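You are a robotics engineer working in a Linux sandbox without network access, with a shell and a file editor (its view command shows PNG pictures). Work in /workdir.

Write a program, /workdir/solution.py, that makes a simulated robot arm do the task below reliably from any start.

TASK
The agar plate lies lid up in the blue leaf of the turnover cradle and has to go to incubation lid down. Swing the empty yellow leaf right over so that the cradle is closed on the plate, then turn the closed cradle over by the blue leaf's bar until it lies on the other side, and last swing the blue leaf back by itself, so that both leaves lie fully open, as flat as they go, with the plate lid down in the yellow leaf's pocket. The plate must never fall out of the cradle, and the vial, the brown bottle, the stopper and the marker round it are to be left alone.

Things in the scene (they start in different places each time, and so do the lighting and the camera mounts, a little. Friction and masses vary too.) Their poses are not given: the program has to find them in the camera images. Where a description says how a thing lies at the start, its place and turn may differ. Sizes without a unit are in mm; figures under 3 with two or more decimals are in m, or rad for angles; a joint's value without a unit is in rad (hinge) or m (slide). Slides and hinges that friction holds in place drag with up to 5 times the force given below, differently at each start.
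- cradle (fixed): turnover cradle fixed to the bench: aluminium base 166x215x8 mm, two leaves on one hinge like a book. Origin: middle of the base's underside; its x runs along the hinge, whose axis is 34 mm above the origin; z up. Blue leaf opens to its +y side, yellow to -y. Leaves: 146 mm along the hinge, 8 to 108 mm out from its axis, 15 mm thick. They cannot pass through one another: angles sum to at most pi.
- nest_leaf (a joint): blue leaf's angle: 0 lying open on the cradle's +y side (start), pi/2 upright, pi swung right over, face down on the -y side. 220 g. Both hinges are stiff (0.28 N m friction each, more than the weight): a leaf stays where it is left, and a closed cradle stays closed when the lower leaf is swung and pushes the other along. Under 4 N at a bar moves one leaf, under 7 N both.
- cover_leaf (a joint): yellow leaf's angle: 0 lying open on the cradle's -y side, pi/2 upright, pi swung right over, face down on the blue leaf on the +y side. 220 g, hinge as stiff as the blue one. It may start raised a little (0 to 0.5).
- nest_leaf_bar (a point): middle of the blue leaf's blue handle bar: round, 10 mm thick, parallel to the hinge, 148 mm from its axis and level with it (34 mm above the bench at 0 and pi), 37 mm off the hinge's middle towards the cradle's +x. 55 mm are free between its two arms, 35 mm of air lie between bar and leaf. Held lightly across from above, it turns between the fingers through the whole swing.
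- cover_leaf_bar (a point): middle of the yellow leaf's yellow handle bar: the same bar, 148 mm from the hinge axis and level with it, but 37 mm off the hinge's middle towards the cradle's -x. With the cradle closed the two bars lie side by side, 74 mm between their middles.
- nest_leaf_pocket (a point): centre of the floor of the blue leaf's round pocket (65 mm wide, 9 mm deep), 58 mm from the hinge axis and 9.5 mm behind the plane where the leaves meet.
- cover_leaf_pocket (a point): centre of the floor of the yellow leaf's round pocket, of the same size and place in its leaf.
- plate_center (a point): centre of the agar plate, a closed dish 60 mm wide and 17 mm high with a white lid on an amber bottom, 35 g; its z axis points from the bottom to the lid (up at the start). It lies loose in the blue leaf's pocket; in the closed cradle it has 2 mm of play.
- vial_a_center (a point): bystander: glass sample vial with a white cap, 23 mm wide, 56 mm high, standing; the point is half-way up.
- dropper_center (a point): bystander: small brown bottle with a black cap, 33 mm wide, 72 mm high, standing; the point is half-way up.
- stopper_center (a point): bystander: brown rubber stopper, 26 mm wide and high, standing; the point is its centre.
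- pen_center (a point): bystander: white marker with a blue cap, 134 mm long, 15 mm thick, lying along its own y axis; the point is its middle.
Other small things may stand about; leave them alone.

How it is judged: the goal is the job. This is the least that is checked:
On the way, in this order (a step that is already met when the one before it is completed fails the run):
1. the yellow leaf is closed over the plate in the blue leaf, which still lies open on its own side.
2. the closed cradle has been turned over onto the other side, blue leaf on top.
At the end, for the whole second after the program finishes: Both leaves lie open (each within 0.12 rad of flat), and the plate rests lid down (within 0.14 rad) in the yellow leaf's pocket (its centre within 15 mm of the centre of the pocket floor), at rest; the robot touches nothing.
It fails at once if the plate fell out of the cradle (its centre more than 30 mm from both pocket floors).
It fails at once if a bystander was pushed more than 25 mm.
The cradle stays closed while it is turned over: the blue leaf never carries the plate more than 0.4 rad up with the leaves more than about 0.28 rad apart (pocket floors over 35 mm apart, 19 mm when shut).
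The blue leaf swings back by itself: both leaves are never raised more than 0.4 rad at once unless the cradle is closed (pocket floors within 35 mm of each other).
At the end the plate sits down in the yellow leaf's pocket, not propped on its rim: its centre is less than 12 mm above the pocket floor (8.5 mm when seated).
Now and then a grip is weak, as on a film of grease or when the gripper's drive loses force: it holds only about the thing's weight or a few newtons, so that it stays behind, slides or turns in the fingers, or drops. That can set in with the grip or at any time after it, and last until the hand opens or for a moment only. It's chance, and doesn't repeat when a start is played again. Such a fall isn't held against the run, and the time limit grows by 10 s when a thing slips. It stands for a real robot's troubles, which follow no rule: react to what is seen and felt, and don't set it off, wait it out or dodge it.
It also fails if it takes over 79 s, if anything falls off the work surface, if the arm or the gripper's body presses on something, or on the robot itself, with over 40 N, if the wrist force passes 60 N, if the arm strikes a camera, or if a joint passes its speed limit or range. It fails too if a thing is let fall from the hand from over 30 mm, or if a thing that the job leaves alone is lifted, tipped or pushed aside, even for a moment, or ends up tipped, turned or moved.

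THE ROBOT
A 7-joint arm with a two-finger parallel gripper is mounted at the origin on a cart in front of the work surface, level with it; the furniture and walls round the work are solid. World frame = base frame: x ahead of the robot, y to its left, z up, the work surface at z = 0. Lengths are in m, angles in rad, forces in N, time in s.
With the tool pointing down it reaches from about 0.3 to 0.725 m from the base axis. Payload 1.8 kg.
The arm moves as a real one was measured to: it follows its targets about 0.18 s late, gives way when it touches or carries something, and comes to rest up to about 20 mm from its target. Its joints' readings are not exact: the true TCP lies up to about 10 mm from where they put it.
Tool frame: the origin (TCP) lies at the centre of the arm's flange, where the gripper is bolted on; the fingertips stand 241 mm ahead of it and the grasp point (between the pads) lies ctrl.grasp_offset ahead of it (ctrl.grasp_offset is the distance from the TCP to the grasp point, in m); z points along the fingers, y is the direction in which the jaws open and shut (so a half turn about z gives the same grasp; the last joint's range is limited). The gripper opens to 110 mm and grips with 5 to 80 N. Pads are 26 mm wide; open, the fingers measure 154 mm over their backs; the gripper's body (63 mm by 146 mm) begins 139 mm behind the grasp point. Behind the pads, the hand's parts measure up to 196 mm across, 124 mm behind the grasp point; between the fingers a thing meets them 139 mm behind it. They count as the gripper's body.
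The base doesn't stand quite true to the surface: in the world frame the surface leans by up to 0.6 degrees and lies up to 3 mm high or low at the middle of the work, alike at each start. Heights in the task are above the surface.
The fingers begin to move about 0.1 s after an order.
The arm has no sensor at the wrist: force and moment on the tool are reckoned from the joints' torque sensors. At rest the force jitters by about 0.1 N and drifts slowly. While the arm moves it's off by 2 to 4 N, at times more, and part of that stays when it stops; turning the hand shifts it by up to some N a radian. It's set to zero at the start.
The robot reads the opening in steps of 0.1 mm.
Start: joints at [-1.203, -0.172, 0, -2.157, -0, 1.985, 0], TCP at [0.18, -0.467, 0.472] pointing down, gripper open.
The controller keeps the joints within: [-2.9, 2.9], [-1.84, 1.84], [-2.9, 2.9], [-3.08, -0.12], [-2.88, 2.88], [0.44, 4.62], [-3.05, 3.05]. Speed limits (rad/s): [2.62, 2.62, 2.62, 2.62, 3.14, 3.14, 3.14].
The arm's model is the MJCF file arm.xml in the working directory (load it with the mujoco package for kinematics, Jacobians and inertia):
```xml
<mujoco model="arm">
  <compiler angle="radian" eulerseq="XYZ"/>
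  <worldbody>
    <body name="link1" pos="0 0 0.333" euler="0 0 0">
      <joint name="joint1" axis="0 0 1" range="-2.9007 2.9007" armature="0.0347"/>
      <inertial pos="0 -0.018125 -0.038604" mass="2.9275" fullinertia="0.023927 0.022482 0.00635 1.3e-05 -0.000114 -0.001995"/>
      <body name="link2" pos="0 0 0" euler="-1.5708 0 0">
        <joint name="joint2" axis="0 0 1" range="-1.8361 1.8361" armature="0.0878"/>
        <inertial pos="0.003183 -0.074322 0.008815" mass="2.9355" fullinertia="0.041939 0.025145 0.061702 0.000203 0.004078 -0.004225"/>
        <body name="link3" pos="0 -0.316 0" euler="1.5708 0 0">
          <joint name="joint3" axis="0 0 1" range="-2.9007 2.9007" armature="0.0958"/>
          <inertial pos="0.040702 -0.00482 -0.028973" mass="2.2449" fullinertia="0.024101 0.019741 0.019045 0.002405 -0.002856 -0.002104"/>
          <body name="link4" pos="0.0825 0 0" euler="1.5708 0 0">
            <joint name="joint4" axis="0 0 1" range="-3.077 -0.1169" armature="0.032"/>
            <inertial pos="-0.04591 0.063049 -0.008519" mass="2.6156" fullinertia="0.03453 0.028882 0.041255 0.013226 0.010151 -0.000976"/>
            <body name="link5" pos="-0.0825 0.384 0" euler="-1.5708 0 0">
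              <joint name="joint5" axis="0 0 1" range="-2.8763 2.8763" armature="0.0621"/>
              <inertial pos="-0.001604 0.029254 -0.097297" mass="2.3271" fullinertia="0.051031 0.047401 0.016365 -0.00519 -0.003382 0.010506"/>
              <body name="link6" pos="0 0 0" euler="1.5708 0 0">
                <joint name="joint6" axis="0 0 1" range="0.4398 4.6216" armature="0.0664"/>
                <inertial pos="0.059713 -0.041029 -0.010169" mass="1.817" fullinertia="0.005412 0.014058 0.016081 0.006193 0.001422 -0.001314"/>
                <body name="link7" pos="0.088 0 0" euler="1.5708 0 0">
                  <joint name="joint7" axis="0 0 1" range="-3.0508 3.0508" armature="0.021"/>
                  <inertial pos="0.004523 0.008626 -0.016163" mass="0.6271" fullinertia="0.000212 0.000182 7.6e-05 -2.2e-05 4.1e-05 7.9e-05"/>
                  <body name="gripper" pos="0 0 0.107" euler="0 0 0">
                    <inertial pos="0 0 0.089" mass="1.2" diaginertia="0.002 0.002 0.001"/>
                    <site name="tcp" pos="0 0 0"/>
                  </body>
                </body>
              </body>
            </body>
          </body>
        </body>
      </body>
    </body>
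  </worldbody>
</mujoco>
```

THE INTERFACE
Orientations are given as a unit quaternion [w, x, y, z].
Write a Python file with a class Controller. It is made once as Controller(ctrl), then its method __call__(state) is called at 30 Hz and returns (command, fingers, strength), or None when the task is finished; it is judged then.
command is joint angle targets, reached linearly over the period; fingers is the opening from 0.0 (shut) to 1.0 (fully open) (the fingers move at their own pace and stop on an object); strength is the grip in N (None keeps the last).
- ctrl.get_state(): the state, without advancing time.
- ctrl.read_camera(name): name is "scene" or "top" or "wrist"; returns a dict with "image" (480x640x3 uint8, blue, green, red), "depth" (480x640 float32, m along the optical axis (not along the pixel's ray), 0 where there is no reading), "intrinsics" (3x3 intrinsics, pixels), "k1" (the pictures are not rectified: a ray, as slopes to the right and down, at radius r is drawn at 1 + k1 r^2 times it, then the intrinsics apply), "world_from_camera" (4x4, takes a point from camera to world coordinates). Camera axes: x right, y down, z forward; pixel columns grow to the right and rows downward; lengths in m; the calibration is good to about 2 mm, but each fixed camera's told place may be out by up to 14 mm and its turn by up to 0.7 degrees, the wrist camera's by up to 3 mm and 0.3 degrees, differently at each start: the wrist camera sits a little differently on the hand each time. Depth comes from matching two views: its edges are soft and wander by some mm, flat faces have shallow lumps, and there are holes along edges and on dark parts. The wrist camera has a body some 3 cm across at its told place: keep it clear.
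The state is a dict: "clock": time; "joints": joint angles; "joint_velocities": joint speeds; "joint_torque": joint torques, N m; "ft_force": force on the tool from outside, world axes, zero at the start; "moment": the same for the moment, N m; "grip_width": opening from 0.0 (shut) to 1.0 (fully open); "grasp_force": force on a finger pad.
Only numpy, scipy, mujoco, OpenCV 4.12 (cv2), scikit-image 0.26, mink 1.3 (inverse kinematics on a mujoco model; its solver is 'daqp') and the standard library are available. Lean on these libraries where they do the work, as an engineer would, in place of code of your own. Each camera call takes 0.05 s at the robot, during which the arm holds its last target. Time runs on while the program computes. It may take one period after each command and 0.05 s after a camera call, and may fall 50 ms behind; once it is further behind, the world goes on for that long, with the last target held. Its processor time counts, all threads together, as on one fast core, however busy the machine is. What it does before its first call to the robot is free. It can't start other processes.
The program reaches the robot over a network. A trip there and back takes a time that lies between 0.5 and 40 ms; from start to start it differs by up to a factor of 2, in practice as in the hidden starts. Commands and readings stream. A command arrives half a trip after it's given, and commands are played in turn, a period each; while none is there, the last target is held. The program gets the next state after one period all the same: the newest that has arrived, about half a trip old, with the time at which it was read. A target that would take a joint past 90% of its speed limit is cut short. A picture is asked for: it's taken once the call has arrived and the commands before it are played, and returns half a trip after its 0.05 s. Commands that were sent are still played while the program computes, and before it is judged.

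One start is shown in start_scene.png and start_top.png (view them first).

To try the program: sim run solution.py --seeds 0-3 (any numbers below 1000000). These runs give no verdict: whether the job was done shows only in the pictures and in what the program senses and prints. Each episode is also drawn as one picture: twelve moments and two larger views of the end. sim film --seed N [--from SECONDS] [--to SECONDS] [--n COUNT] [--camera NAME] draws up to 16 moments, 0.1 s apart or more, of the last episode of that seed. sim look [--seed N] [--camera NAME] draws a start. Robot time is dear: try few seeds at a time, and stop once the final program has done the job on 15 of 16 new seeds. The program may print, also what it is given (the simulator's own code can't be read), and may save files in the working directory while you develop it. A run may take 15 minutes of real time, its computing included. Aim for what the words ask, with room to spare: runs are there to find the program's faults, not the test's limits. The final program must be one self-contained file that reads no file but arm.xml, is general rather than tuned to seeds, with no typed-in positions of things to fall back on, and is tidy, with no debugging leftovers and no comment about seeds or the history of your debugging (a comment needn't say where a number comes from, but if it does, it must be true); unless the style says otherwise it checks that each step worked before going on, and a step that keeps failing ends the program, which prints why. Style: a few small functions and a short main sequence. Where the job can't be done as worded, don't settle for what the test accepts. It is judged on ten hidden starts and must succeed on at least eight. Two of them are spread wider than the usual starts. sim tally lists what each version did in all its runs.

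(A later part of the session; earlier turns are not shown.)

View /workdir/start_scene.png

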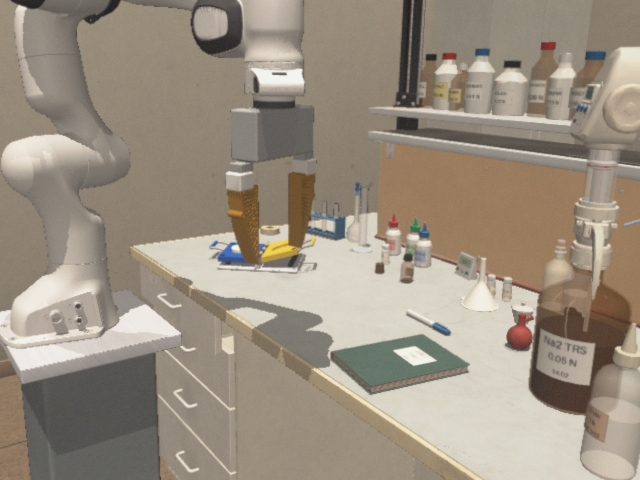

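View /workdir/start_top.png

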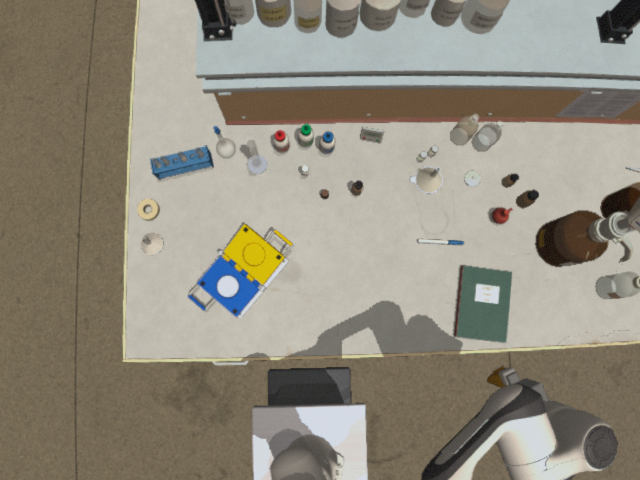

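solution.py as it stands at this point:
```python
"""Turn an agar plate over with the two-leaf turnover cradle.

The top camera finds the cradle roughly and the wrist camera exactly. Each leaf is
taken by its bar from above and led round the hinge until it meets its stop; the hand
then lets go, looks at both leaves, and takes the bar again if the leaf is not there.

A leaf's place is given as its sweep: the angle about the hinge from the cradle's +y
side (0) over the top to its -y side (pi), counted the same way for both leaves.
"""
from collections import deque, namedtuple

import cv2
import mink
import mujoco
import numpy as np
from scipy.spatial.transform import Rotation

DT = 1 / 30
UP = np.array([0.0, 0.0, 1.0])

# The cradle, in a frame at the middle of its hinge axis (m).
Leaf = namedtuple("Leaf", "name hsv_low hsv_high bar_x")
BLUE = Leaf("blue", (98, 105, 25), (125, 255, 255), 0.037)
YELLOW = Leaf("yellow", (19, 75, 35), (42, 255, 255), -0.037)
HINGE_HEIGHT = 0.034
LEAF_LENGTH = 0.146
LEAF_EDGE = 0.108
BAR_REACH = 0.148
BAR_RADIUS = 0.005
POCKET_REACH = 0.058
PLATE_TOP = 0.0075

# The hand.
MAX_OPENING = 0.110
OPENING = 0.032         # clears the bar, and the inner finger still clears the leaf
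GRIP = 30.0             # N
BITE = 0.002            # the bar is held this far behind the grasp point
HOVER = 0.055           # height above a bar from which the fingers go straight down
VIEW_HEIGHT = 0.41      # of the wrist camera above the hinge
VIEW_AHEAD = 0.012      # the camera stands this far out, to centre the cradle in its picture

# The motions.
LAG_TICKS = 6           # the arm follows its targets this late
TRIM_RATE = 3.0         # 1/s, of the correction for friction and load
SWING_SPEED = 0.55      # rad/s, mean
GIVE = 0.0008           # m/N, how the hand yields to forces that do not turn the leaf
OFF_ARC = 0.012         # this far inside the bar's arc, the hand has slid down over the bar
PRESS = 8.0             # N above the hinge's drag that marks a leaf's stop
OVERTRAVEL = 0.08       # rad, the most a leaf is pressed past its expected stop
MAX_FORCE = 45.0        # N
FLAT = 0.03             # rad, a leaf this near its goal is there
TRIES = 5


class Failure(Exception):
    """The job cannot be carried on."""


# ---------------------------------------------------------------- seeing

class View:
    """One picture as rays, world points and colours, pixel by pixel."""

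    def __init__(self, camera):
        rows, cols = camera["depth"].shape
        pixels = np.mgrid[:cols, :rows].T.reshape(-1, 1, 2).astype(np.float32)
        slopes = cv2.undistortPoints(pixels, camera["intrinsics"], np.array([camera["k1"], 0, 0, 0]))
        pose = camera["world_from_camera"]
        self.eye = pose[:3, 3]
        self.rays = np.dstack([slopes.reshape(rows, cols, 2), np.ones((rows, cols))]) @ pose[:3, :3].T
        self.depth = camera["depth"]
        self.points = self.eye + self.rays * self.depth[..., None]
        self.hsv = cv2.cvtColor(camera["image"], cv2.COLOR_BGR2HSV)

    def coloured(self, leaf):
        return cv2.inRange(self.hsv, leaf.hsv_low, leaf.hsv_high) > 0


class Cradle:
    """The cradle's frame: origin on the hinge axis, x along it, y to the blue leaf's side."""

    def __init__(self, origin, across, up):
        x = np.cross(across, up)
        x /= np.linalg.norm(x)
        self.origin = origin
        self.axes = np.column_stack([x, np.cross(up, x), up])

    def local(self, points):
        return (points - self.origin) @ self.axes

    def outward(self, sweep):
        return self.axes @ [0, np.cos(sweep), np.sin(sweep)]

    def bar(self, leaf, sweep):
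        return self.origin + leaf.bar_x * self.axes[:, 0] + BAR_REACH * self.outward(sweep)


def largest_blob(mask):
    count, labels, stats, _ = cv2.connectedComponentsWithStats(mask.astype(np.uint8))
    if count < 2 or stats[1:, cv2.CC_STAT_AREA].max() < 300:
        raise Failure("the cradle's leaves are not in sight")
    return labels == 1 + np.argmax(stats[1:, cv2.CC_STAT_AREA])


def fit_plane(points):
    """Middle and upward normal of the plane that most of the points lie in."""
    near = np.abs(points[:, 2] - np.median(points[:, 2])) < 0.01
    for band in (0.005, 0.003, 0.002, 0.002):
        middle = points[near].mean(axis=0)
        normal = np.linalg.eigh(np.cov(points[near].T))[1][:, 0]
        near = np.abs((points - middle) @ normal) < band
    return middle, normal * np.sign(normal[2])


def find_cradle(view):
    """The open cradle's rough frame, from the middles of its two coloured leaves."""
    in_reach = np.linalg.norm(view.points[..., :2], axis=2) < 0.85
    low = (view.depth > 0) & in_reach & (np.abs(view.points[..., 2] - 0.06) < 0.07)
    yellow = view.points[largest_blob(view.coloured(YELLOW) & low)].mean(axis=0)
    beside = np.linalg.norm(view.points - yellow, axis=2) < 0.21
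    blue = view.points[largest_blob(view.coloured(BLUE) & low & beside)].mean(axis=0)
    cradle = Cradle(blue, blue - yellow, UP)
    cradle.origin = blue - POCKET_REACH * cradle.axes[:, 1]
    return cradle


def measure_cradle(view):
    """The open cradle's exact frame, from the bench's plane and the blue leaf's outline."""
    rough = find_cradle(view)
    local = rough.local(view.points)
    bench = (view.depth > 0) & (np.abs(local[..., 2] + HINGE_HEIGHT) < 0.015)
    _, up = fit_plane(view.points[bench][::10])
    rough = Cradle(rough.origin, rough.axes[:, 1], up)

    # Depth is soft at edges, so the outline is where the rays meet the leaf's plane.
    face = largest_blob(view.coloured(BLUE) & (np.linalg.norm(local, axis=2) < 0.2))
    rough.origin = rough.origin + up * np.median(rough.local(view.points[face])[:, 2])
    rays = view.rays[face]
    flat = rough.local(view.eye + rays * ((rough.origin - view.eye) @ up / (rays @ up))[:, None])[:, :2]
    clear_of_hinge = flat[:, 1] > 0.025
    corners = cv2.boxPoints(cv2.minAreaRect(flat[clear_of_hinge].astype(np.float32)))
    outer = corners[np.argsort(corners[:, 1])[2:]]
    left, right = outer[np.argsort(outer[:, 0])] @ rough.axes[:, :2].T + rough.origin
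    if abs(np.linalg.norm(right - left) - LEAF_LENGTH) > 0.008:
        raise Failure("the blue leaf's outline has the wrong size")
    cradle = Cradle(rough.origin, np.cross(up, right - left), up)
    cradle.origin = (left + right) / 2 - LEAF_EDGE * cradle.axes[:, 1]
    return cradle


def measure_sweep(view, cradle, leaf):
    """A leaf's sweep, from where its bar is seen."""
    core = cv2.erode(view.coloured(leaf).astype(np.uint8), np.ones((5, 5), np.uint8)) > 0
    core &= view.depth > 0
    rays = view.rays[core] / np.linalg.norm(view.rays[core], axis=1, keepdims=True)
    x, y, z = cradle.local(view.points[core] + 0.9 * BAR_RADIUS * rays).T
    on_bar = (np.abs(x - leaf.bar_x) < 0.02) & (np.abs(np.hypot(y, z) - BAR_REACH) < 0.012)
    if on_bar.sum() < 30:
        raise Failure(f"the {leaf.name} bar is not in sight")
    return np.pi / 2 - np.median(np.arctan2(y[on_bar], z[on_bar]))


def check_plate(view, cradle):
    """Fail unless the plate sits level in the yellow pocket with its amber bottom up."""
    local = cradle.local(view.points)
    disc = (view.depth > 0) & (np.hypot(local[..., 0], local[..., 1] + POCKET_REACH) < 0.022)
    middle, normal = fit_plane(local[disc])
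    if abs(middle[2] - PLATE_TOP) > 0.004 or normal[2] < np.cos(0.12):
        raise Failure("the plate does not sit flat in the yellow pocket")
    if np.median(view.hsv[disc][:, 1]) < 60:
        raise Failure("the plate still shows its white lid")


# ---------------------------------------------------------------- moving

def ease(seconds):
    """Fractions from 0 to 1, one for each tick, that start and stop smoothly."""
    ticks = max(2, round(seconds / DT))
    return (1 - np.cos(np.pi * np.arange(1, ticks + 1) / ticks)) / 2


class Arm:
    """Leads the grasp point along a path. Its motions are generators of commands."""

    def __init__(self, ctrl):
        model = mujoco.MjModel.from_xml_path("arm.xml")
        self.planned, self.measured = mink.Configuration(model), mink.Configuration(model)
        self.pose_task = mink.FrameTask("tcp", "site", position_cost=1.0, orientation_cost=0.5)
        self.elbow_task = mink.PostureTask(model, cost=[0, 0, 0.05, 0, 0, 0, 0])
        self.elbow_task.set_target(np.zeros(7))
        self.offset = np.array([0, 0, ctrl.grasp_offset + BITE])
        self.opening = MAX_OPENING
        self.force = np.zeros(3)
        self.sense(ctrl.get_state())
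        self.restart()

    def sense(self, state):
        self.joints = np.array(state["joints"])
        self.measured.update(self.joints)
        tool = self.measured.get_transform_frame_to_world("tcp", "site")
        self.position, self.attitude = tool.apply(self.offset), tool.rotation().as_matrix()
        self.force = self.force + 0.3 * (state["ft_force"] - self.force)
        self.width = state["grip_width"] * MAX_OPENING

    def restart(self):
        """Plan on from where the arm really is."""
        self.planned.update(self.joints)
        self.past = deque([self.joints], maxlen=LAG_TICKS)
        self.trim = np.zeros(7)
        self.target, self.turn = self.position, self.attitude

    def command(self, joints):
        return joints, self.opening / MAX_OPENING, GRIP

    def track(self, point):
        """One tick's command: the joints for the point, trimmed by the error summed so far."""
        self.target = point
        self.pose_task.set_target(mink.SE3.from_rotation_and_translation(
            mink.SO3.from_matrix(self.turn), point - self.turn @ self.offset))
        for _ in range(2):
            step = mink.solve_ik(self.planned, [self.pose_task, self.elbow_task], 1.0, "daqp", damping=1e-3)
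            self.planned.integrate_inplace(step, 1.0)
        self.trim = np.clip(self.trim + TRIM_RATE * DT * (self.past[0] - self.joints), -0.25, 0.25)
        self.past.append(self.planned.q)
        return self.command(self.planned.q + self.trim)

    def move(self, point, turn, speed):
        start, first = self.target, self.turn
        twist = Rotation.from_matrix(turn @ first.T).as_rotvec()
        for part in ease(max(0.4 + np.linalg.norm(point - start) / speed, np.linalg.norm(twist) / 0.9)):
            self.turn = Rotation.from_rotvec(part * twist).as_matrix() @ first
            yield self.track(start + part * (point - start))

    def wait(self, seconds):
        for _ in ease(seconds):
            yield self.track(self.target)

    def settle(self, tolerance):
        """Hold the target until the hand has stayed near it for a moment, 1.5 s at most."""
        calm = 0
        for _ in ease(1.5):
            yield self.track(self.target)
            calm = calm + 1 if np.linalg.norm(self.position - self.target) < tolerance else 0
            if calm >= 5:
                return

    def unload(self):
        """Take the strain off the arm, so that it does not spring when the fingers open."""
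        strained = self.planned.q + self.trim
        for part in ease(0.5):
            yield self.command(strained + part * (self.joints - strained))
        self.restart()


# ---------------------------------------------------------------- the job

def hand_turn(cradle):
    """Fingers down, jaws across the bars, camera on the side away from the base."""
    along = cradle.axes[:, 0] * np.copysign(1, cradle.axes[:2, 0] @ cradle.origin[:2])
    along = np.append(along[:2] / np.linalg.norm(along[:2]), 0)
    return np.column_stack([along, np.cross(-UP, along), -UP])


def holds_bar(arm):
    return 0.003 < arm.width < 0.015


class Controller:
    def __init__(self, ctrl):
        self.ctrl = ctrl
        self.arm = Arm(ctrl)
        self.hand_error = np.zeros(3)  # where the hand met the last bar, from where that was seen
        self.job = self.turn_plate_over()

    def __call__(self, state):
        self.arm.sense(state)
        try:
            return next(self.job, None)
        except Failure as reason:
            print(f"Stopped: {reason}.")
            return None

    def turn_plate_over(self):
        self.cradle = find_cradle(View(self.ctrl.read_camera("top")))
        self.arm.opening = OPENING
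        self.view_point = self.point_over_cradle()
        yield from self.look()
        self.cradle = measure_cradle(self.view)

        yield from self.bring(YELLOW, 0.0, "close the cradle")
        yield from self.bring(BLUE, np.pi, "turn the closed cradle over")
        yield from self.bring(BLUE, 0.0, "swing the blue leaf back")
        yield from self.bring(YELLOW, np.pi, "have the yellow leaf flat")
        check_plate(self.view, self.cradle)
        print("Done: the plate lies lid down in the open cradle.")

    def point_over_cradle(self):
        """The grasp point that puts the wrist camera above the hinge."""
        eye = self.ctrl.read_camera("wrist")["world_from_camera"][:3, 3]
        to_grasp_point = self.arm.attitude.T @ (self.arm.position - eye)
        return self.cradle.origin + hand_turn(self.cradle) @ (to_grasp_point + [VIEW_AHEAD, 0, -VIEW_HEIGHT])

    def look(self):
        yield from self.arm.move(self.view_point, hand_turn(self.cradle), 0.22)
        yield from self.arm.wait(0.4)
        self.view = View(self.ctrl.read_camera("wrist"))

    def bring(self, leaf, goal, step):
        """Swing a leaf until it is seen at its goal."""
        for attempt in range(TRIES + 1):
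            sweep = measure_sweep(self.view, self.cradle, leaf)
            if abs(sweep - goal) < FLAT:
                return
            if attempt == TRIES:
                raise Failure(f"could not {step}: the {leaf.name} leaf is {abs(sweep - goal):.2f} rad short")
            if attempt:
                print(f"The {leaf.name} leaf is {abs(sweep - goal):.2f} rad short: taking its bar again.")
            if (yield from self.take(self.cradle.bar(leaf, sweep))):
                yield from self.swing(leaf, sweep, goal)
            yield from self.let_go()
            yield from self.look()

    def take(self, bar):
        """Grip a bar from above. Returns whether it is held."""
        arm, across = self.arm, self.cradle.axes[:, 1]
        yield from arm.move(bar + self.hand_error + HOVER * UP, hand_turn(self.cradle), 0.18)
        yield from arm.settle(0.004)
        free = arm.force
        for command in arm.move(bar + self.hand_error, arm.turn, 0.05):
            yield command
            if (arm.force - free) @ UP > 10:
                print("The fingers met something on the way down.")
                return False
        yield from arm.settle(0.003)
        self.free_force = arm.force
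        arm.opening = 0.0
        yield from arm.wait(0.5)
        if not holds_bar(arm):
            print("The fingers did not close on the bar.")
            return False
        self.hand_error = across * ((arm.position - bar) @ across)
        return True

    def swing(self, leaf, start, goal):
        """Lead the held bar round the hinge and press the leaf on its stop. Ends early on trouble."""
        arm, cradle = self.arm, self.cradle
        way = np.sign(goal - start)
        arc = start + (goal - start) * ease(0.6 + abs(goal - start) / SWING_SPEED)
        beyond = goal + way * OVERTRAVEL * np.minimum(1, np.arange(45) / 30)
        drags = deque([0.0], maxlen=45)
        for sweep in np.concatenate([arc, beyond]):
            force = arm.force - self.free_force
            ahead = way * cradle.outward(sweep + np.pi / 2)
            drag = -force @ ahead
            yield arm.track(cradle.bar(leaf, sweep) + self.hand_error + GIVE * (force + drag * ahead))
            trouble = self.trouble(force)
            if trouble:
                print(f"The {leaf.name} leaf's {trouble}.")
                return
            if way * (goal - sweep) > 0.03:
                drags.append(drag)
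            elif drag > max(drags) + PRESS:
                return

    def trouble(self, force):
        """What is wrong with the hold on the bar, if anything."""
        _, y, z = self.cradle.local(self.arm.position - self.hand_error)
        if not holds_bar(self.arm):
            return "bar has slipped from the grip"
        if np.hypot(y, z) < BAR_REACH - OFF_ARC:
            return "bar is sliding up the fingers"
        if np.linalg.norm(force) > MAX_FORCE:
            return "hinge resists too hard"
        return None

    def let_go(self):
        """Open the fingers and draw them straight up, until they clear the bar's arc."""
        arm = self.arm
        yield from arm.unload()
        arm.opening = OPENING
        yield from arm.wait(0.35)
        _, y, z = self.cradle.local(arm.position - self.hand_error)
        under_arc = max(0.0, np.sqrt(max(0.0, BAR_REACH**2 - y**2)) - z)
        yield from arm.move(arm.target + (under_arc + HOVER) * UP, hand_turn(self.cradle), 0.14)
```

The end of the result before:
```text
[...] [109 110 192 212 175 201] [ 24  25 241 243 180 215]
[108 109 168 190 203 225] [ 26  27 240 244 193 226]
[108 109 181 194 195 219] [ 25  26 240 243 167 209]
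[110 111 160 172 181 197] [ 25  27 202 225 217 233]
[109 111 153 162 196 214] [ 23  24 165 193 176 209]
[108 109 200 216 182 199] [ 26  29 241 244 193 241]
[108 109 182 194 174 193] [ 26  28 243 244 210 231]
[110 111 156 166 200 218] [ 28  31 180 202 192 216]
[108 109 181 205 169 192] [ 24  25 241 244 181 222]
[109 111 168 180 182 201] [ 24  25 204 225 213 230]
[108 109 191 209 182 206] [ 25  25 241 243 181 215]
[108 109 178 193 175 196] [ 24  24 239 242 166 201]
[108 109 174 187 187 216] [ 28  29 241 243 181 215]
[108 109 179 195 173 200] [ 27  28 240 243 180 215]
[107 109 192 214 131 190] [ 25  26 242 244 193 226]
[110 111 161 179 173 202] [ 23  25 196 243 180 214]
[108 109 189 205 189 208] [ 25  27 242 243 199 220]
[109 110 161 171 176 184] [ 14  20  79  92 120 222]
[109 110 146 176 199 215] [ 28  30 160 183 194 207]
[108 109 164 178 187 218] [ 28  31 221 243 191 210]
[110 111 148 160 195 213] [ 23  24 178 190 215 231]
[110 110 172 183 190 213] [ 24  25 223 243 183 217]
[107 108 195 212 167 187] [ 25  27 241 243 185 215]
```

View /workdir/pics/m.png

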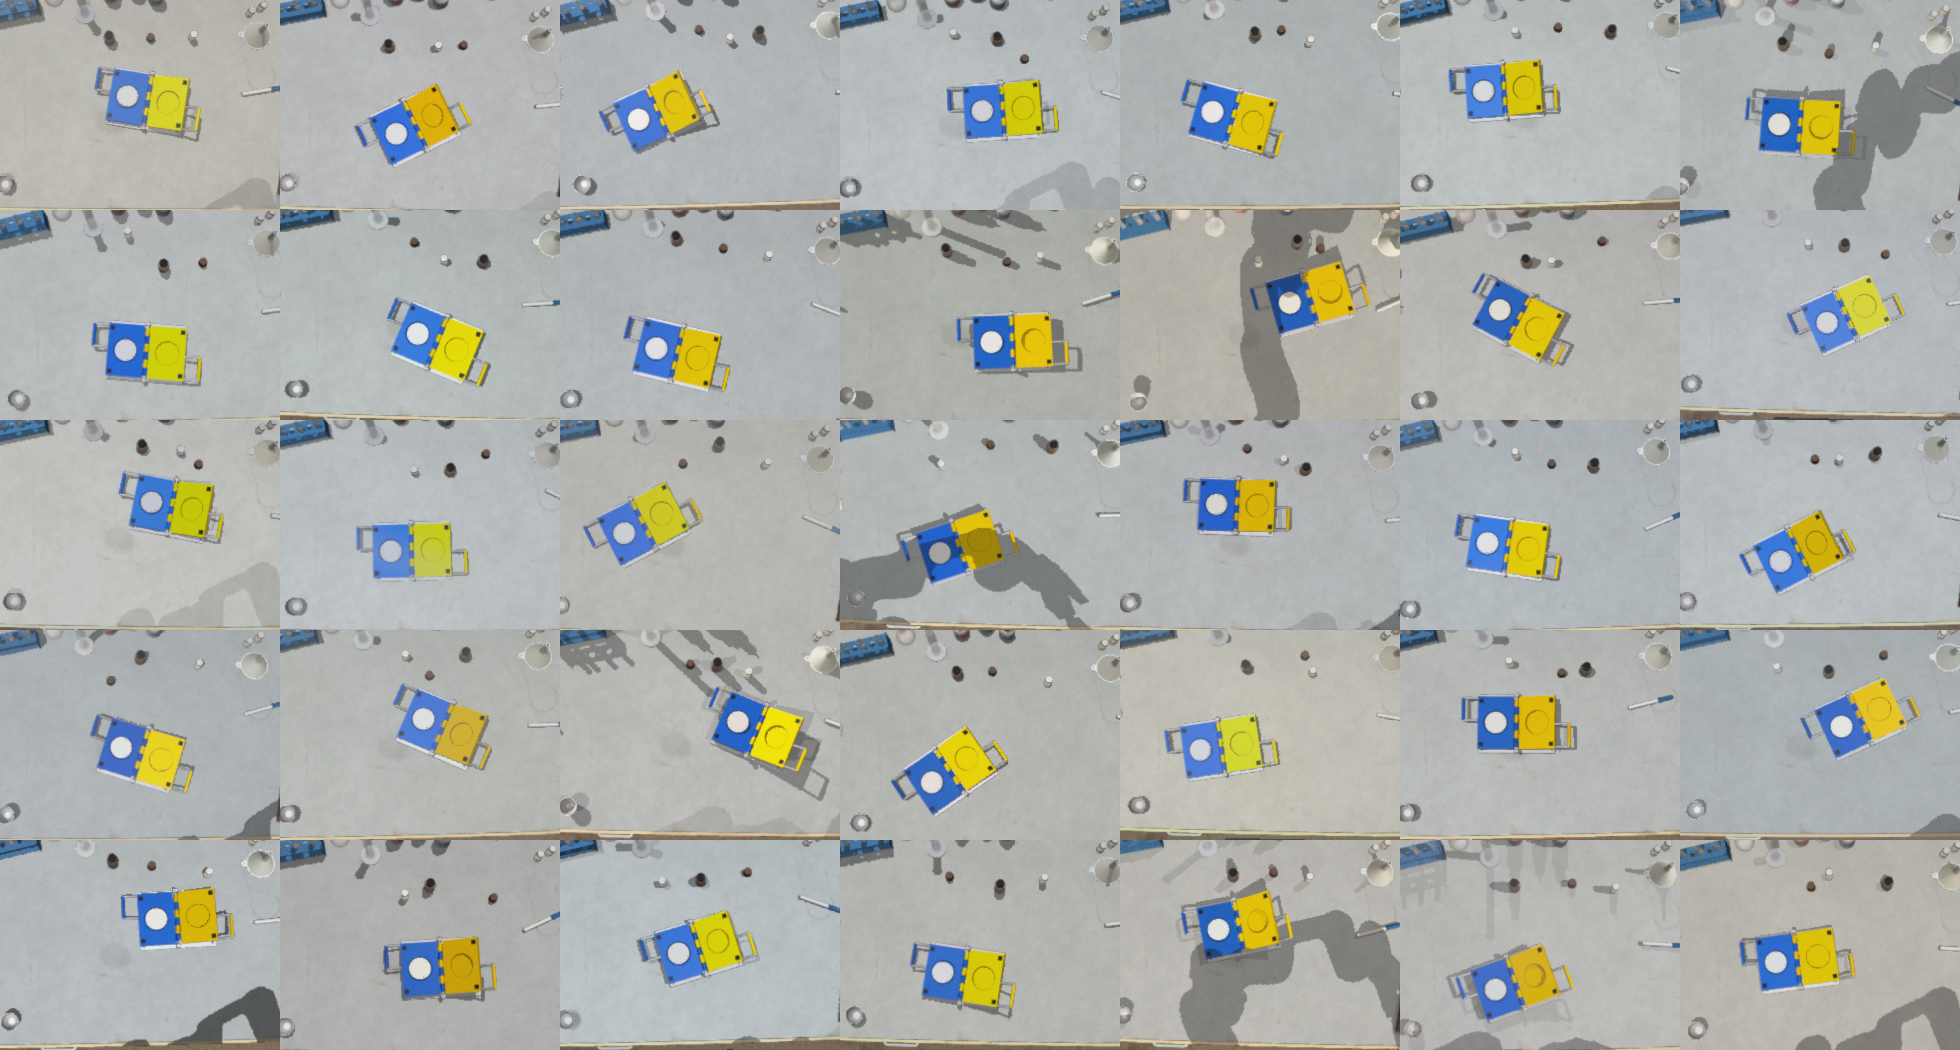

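```bash
cd /workdir; F=($(python -c "
import glob;print(*sorted(glob.glob('pics/look_*')))")); echo ${F[@]}; cp ${F[35]} pics/odd.png; cat solution.py dev/tail.py > dev/run.py
```

View /workdir/pics/odd.png

```text
pics/look_13.png pics/look_14.png pics/look_15.png pics/look_16.png pics/look_17.png pics/look_18.png pics/look_19.png pics/look_20.png pics/look_21.png pics/look_22.png pics/look_23.png pics/look_24.png pics/look_25.png pics/look_26.png pics/look_27.png pics/look_28.png pics/look_29.png pics/look_30.png pics/look_31.png pics/look_32.png pics/look_33.png pics/look_34.png pics/look_35.png pics/look_36.png pics/look_37.png pics/look_38.png pics/look_39.png pics/look_40.png pics/look_41.png pics/look_42.png pics/look_43.png pics/look_44.png pics/look_45.png pics/look_46.png pics/look_47.png pics/look_48.png pics/look_49.png pics/look_50.png pics/look_51.png pics/look_52.png
```

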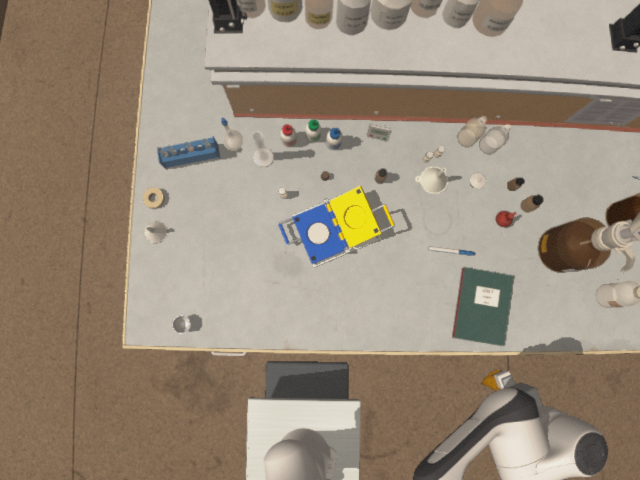

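```bash
cd /workdir; sim run dev/run.py --seeds 135,111,115,124
```

```text
seed 135: ran (50.15 s)
  peaks (forces smoothed over 0.04 s; joint_speed as a share of its limit): {'wrist_N': 20.22, 'joint_speed': 0.39}
  printed:
      t=17.5 sweeps [-0.0, -0.002] err 2.0
      t=33.2 sweeps [3.142, 3.143] err 4.3
      t=48.8 sweeps [-0.001, 3.147] err 3.0
    Done: the plate lies lid down in the open cradle.
    dev/log_1799218046626.pkl [ 0.644 -0.096  0.033] yaw 24
seed 111: ran (50.11 s, 0.15 s of it while the program computed)
  peaks (forces smoothed over 0.04 s; joint_speed as a share of its limit): {'wrist_N': 17.69, 'joint_speed': 0.37}
  printed:
      t=18.0 sweeps [-0.004, -0.003] err 3.8
      t=33.1 sweeps [3.139, 3.141] err 5.5
      t=48.7 sweeps [-0.001, 3.147] err 4.0
    Done: the plate lies lid down in the open cradle.
    dev/log_1799218047257.pkl [ 0.633 -0.143  0.036] yaw 14
seed 115: ran (51.18 s, 0.08 s of it while the program computed)
  peaks (forces smoothed over 0.04 s; joint_speed as a share of its limit): {'wrist_N': 23.14, 'joint_speed': 0.32}
  printed:
      t=18.2 sweeps [0.002, 0.0] err 3.0
      t=34.3 sweeps [3.142, 3.143] err 4.6
      t=49.7 sweeps [0.001, 3.144] err 3.1
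    Done: the plate lies lid down in the open cradle.
    dev/log_1799218046839.pkl [0.519 0.012 0.033] yaw 1
seed 124: ran (49.78 s)
  peaks (forces smoothed over 0.04 s; joint_speed as a share of its limit): {'wrist_N': 22.33, 'joint_speed': 0.32}
  printed:
      t=18.0 sweeps [0.001, -0.002] err 4.1
      t=33.3 sweeps [3.14, 3.145] err 6.7
      t=48.4 sweeps [-0.001, 3.142] err 4.9
    Done: the plate lies lid down in the open cradle.
    dev/log_1799218049476.pkl [0.504 0.083 0.035] yaw 34
seed 111 drawn, picture: /workdir/pics/film_6_111.png
seed 115 drawn, picture: /workdir/pics/film_6_115.png
seed 124 drawn, picture: /workdir/pics/film_6_124.png
seed 135 drawn, picture: /workdir/pics/film_6_135.png
4 run
```

```bash
cd /workdir; cat > dev/an2.py <<'E'
import sys;sys.path.insert(0,'.')
from solution import *
import pickle,glob
np.set_printoptions(precision=1,suppress=True,linewidth=170)
ims=[]
for f in sorted(glob.glob('dev/log_*'))[-int(sys.argv[1]):]:
    D=pickle.load(open(f,'rb'));v=View(D['pics'][2][3]);c=measure_cradle(v);print(f,c.origin*1e3,'up',np.degrees(c.axes[:,2]), 'hand-frame tilt',np.degrees(c.axes[2]))
    ims+= [D['pics'][2][3]['image'][:280,100:560],D['pics'][-1][3]['image'][:280,100:560]]
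    for leaf in (BLUE,YELLOW):
        loc=c.local(v.points);m=v.coloured(leaf)&(v.depth>0);r=np.hypot(loc[...,1],loc[...,2])
        core=cv2.erode(m.astype('u1'),np.ones((3,3)))>0
        b=core&(abs(r-.148)<.012)&(abs(loc[...,0]-leaf.bar_x)<.04)
        fa=core&(r<.1)&(abs(loc[...,0])<.07)
        print('  ',leaf.name,b.sum(),'r',np.median(r[b])*1e3,'x',np.percentile(loc[b][:,0],[1,99])*1e3,'hsv',np.percentile(v.hsv[fa],[1,50,99],axis=0).T.ravel(),'bar',np.median(v.hsv[b],axis=0))
    L=D['log'];A=D['axes']
    sw=[l for l in L if l['phase']=='swing'];P=np.array([(l['pos']-D['origin'])@A for l in sw]);F=np.array([l['st']['ft_force']@A for l in sw])
    r=np.hypot(P[:,1]-.004,P[:,2]);print('   r',r.min()*1e3,r.max()*1e3,'x',np.abs(np.abs(P[:,0])-.037).max()*1e3,'F',F.min(0),F.max(0),'w',min(l['st']['grip_width'] for l in sw)*110)
    print('   touches',[(round(l['st']['clock'],1),l['phase'],round(l['st']['grasp_force'],1)) for l in L if l['st']['grasp_force']>0 and l['st']['grip_width']>.25][::3])
while len(ims)%4: ims.append(ims[0]*0)
cv2.imwrite('pics/m.png',np.vstack([np.hstack(ims[i:i+4]) for i in range(0,len(ims),4)]))
E
python dev/an2.py 4
```

View /workdir/pics/m.png

View /workdir/pics/film_6_135.png

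```text
dev/log_1799218046626.pkl [643.9 -96.5  33.1] up [-0.3  1.5 57.3] hand-frame tilt [-0.4 -1.5 57.3]
   blue 516 r 147.3732226416159 x [ 9.2 66.1] hsv [107. 108. 110. 130. 165. 179. 104. 158. 164.] bar [108. 166. 144.]
   yellow 645 r 149.20931163342186 x [-66.7  -8.8] hsv [ 23.  26.  27. 108. 124. 152. 131. 208. 211.] bar [ 24. 123. 197.]
   r 146.59544892889724 153.6746665092077 x 3.119582261366369 F [ -4.7  -9.3 -15.6] [ 5.1 11.5 17.4] w 6.773212669683258
   touches [(21.3, 'take', 0.0), (21.4, 'take', 0.1), (21.5, 'take', 0.1)]
dev/log_1799218046839.pkl [519.3  12.1  33. ] up [-0.8  1.2 57.3] hand-frame tilt [ 0.8 -1.2 57.3]
   blue 653 r 147.21172777758656 x [ 9.1 66. ] hsv [106. 107. 109. 149. 155. 187. 117. 178. 180.] bar [109. 175. 168.]
   yellow 646 r 146.8119521468687 x [-65.9  -8.4] hsv [ 24.  31.  32. 114. 118. 147. 143. 182. 184.] bar [ 25. 144. 154.]
   r 147.1438934559818 153.79351523157203 x 2.9254740194247093 F [ -3.3 -10.2 -13. ] [ 7.6 10.6 19.9] w 6.773212669683258
   touches []
dev/log_1799218047257.pkl [ 632.8 -142.8   35.6] up [-0.4  1.5 57.3] hand-frame tilt [ 0.  -1.6 57.3]
   blue 552 r 147.1072038160282 x [ 9.4 66.5] hsv [108. 109. 111. 128. 158. 178. 105. 120. 160.] bar [109. 172. 118.]
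   yellow 604 r 147.93544725534892 x [-66.1  -8.5] hsv [ 22.  23.  24. 127. 134. 144. 146. 198. 201.] bar [ 23. 125. 190.]
   r 147.56805976200377 154.01747518478018 x 3.0349161629488544 F [ -6.5  -6.  -11.2] [ 5.2 10.7 16.5] w 6.773212669683258
   touches []
dev/log_1799218049476.pkl [503.5  82.6  35. ] up [-0.8  1.2 57.3] hand-frame tilt [ 0.  -1.5 57.3]
   blue 390 r 147.25381295795182 x [ 8.7 65.8] hsv [108. 109. 110. 108. 160. 192.  88. 168. 175.] bar [109. 161. 156.]
   yellow 668 r 146.70441290088604 x [-66.5  -8.4] hsv [ 24.  26.  28. 119. 129. 154. 124. 214. 216.] bar [ 25. 131. 209.]
   r 146.9384962629742 154.73625112499047 x 2.8528485648346704 F [ -6.6  -6.6 -14.3] [ 5.7 15.3 20.2] w 6.773212669683258
   touches []
```

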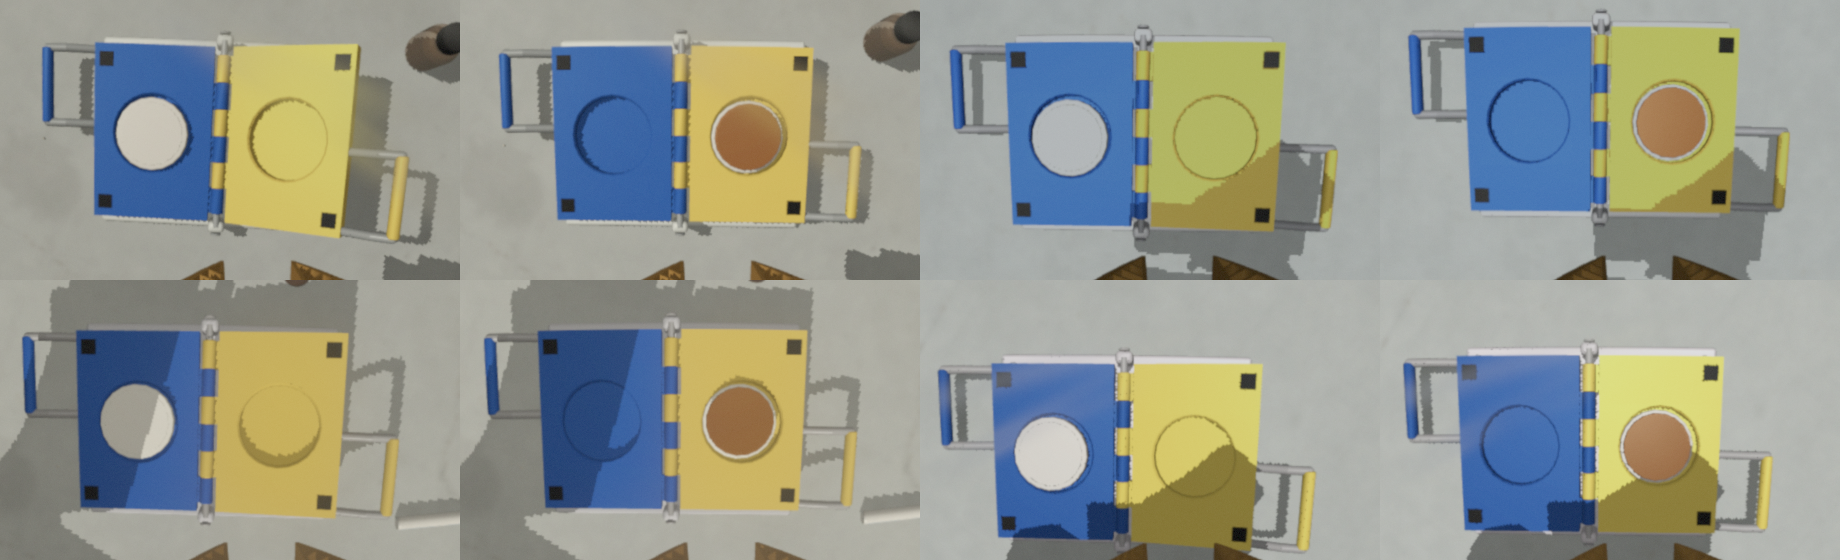

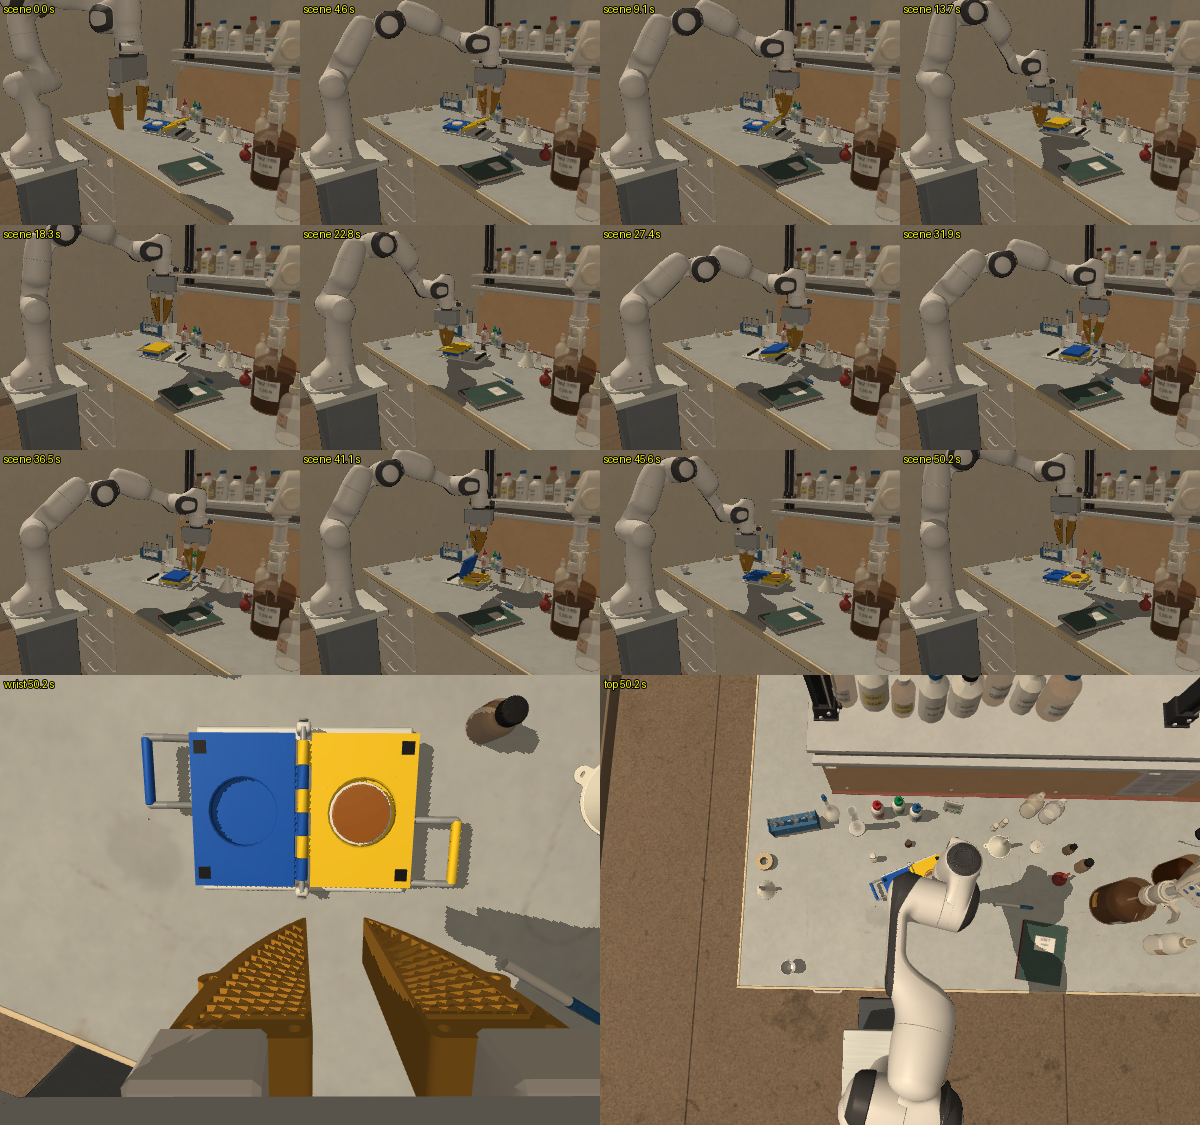

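```bash
cd /workdir; python - <<'E'
s=open('solution.py').read()
def rep(a,b):
    global s
    assert s.count(a)==1,a
    s=s.replace(a,b)
rep("(98, 105, 25)","(100, 70, 25)")
rep("< 0.012)\n    if on_bar","< 0.012) & (z > -0.015)\n    if on_bar")
rep('''        model = mujoco.MjModel.from_xml_path("arm.xml")
''','''        spec = mujoco.MjSpec.from_file("arm.xml")
        spec.body("gripper").add_site(name="grasp", pos=[0, 0, ctrl.grasp_offset + BITE])
        spec.joint("joint4").range = ELBOW_RANGE
        model = spec.compile()
''')
rep('''        self.pose_task = mink.FrameTask("tcp", "site", position_cost=1.0, orientation_cost=0.5)
        self.elbow_task = mink.PostureTask(model, cost=[0, 0, 0.05, 0, 0, 0, 0])''','''        self.pose_task = mink.FrameTask("grasp", "site", position_cost=30.0, orientation_cost=1.0)
        self.elbow_task = mink.PostureTask(model, cost=[0, 0, 0.1, 0, 0, 0, 0])''')
rep('''        self.offset = np.array([0, 0, ctrl.grasp_offset + BITE])
''','')
rep('''world("tcp", "site")''','''world("grasp", "site")''')
rep("tool.apply(self.offset)","tool.translation()")
rep('''from_rotation_and_translation(
            mink.SO3.from_matrix(self.turn), point - self.turn @ self.offset))''','''from_rotation_and_translation(mink.SO3.from_matrix(self.turn), point))''')
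rep("damping=1e-3","damping=1e-2")
rep('''LAG_TICKS = 6 ''','''ELBOW_RANGE = (-2.9, -0.9)  # rad; past the reach that this allows, the hand leans instead
LAG_TICKS = 6 ''')
open('solution.py','w').write(s)
E
cat > dev/t1.py <<'E'
import sys;sys.path.insert(0,'.')
from solution import *
import pickle,glob,time
np.set_printoptions(precision=2,suppress=True,linewidth=170)
D=pickle.load(open('dev/log_1799218046626.pkl','rb'));print('j4 max in far start',max(l['q'][3] for l in D['log']))
class C:
    grasp_offset=.2224
    def get_state(s): return D['log'][0]['st']
for x,y,yaw in [(.644,-.096,24),(.68,.18,-50),(.68,-.18,50),(.70,0,0),(.42,0,50),(.42,.1,-50),(.42,-.2,-60),(.5,.25,70)]:
    a=Arm(C());a.trim[:]=0;ya=np.radians(yaw);c=Cradle(np.array([x,y,.034]),np.array([-np.sin(ya),np.cos(ya),0]),UP);R=hand_turn(c)
    Q=[];E=[];Ln=[];t=time.time()
    def rec():
        T=a.planned.get_transform_frame_to_world('grasp','site');Q.append(a.planned.q);E.append(np.linalg.norm(T.translation()-a.target));Ln.append(np.degrees(np.arccos(min(1,-T.rotation().as_matrix()[2,2]))))
    vp=c.origin+R@[-.06,-.02,-.205]
    for leaf,s0,s1 in [(YELLOW,np.pi,0),(BLUE,0,np.pi),(BLUE,np.pi,0)]:
        for _ in a.move(vp,R,.22): rec()
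        for _ in a.move(c.bar(leaf,s0),R,.18): rec()
        for u in ease(6.3): a.track(c.bar(leaf,s0+u*(s1-s0)));rec()
    Q=np.array(Q);print((x,y,yaw),'err %.1f lean %.1f'%(max(E)*1e3,max(Ln)),'vmax',abs(np.diff(Q,axis=0)).max()*30,Q.min(0),Q.max(0),'ms %.2f'%((time.time()-t)/len(Q)*1e3))
for f in sorted(glob.glob('dev/log_*')):
    D=pickle.load(open(f,'rb'));v=View(D['pics'][2][3]);c=measure_cradle(v);lo=c.local(v.points)
    out=(abs(lo[...,0])>.078)&(abs(lo[...,0])<.1)&(abs(lo[...,1])<.14)&(v.depth>.3)
    print((c.origin-D['origin'])*1e3,'background sat',np.percentile(v.hsv[out][:,1],[50,99]),'hue',np.median(v.hsv[out][:,0]))
E
python dev/t1.py
rm pics/look_*; time (seq 200 319 | while read s; do p=$(sim look --seed $s --camera top | cut -d' ' -f2); mv $p dev/top_$s.png; done)
python - <<'E'
import cv2,glob,numpy as np
R=[]
for f in sorted(glob.glob('/workdir/dev/top_*')):
    im=cv2.imread(f);h=cv2.cvtColor(im,cv2.COLOR_BGR2HSV);h[:170]=0;h[345:]=0;h[:,:180]=0;h[:,450:]=0;o=[]
    for lo,hi in [((100,70,20),(125,255,255)),((19,100,20),(50,255,255))]:
        n,l,st,ce=cv2.connectedComponentsWithStats(cv2.inRange(h,lo,hi));o.append(ce[1+st[1:,4].argmax()])
    w=[np.array([.62-(p[1]-240)*.00275,-(p[0]-312)*.00275]) for p in o];c=(w[0]+w[1])/2;y=w[0]-w[1];y/=np.linalg.norm(y);x=np.array([y[1],-y[0]])
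    r=[np.linalg.norm(c+a*x+b*y) for a in(.037,-.037) for b in (.148,-.148)]
    g=h[np.s_[300:340,180:450]].reshape(-1,3)
    R.append((int(f[-7:-4]),*c,np.degrees(np.arctan2(x[1],x[0])),min(r),max(r),np.median(g[:,0]),np.median(g[:,1])))
R=np.array(R);np.set_printoptions(precision=2,suppress=True);print(R.min(0),R.max(0));print(R[np.argsort(R[:,5])[-4:]]);print(R[np.argsort(R[:,4])[:4]]);print(R[np.argsort(R[:,7])[-6:]]);print(R[np.argsort(abs(R[:,3]))[-4:]])
E
```

```text
j4 max in far start -1.103768949149289
(0.644, -0.096, 24) err 0.0 lean 0.2 vmax 0.7692747899615004 [-1.2  -0.27 -0.   -2.27 -0.    1.92 -0.77] [ 0.09  0.91  0.01 -1.12  0.    2.48 -0.  ] ms 0.51
(0.68, 0.18, -50) err 0.7 lean 11.1 vmax 1.178205469274265 [-1.2  -0.45 -0.   -2.43 -0.    1.74  0.  ] [ 0.38  1.07  0.01 -0.9   0.01  2.47  1.25] ms 0.52
(0.68, -0.18, 50) err 0.7 lean 11.1 vmax 1.6677302425900897 [-1.2  -0.19 -0.   -2.2  -0.    1.74 -1.25] [-0.1   1.07  0.01 -0.9   0.    2.47 -0.  ] ms 0.52
(0.7, 0, 0) err 0.0 lean 0.2 vmax 0.6569557688177907 [-1.2  -0.32 -0.   -2.31 -0.    1.84 -0.22] [ 0.22  0.83  0.01 -1.19  0.    2.27  0.22] ms 0.51
(0.42, 0, 50) err 0.5 lean 8.6 vmax 0.8427237685088662 [-1.2  -0.66 -0.02 -2.9  -0.01  1.94 -1.11] [ 0.36  0.29  0.01 -2.16  0.01  2.63 -0.  ] ms 0.51
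(0.42, 0.1, -50) err 0.5 lean 9.6 vmax 0.933667152322199 [-1.2  -0.75 -0.01 -2.9  -0.01  1.9   0.  ] [ 0.41  0.34  0.02 -2.1   0.02  2.58  1.29] ms 0.51
(0.42, -0.2, -60) err 0.0 lean 0.2 vmax 0.6682434290153283 [-1.2  -0.44 -0.01 -2.83 -0.    1.99  0.  ] [-0.18  0.35  0.01 -2.07  0.01  2.63  0.87] ms 0.52
(0.5, 0.25, 70) err 0.0 lean 0.2 vmax 0.8830291631440806 [-1.2  -0.66 -0.   -2.6  -0.    1.93 -0.96] [ 0.73  0.63  0.01 -1.61  0.01  2.59 -0.  ] ms 0.52
[-0.02  0.04 -0.  ] background sat [ 9. 17.] hue 83.0
[ 0.12  0.33 -0.03] background sat [16. 57.] hue 30.0
[-0.01  0.33 -0.02] background sat [ 7. 20.] hue 75.0
[-0.29  0.22 -0.03] background sat [18. 28.] hue 27.0
[ 0.09  0.56 -0.03] background sat [ 7. 14.] hue 45.0
[200.     0.44  -0.17 -42.95   0.39   0.51  17.     1.  ] [319.     0.69   0.18  55.56   0.66   0.79 110.    34.  ]
[[263.     0.66   0.03  34.48   0.56   0.78  21.    21.  ]
 [218.     0.67   0.08  34.89   0.58   0.78  90.     7.  ]
 [278.     0.68  -0.16   3.83   0.63   0.79 100.    10.  ]
 [217.     0.68   0.08  33.25   0.6    0.79  45.     3.  ]]
[[284.     0.49   0.01  36.41   0.39   0.61  48.     6.  ]
 [202.     0.48  -0.04  25.27   0.39   0.59  75.     9.  ]
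 [207.     0.45   0.08  25.94   0.4    0.55  83.     7.  ]
 [237.     0.5   -0.11  23.54   0.41   0.64  90.     6.  ]]
[[315.     0.49   0.11  37.06   0.43   0.61  19.    22.  ]
 [241.     0.49  -0.05 -29.34   0.42   0.6   23.    23.  ]
 [283.     0.52   0.06  -5.74   0.47   0.61 102.    23.  ]
 [229.     0.6    0.08   7.63   0.58   0.66  23.    24.  ]
 [317.     0.59  -0.05  18.24   0.52   0.7   20.    27.  ]
 [226.     0.63   0.14  34.54   0.57   0.75  22.    34.  ]]
[[243.     0.56   0.17  43.87   0.5    0.69  99.     9.  ]
 [214.     0.6    0.08  45.49   0.5    0.73  30.     6.  ]
 [222.     0.56   0.18  52.99   0.48   0.71  75.     3.  ]
 [307.     0.49   0.17  55.56   0.41   0.65  24.     7.  ]]

real	5m30.922s
user	0m3.830s
sys	0m0.934s
```

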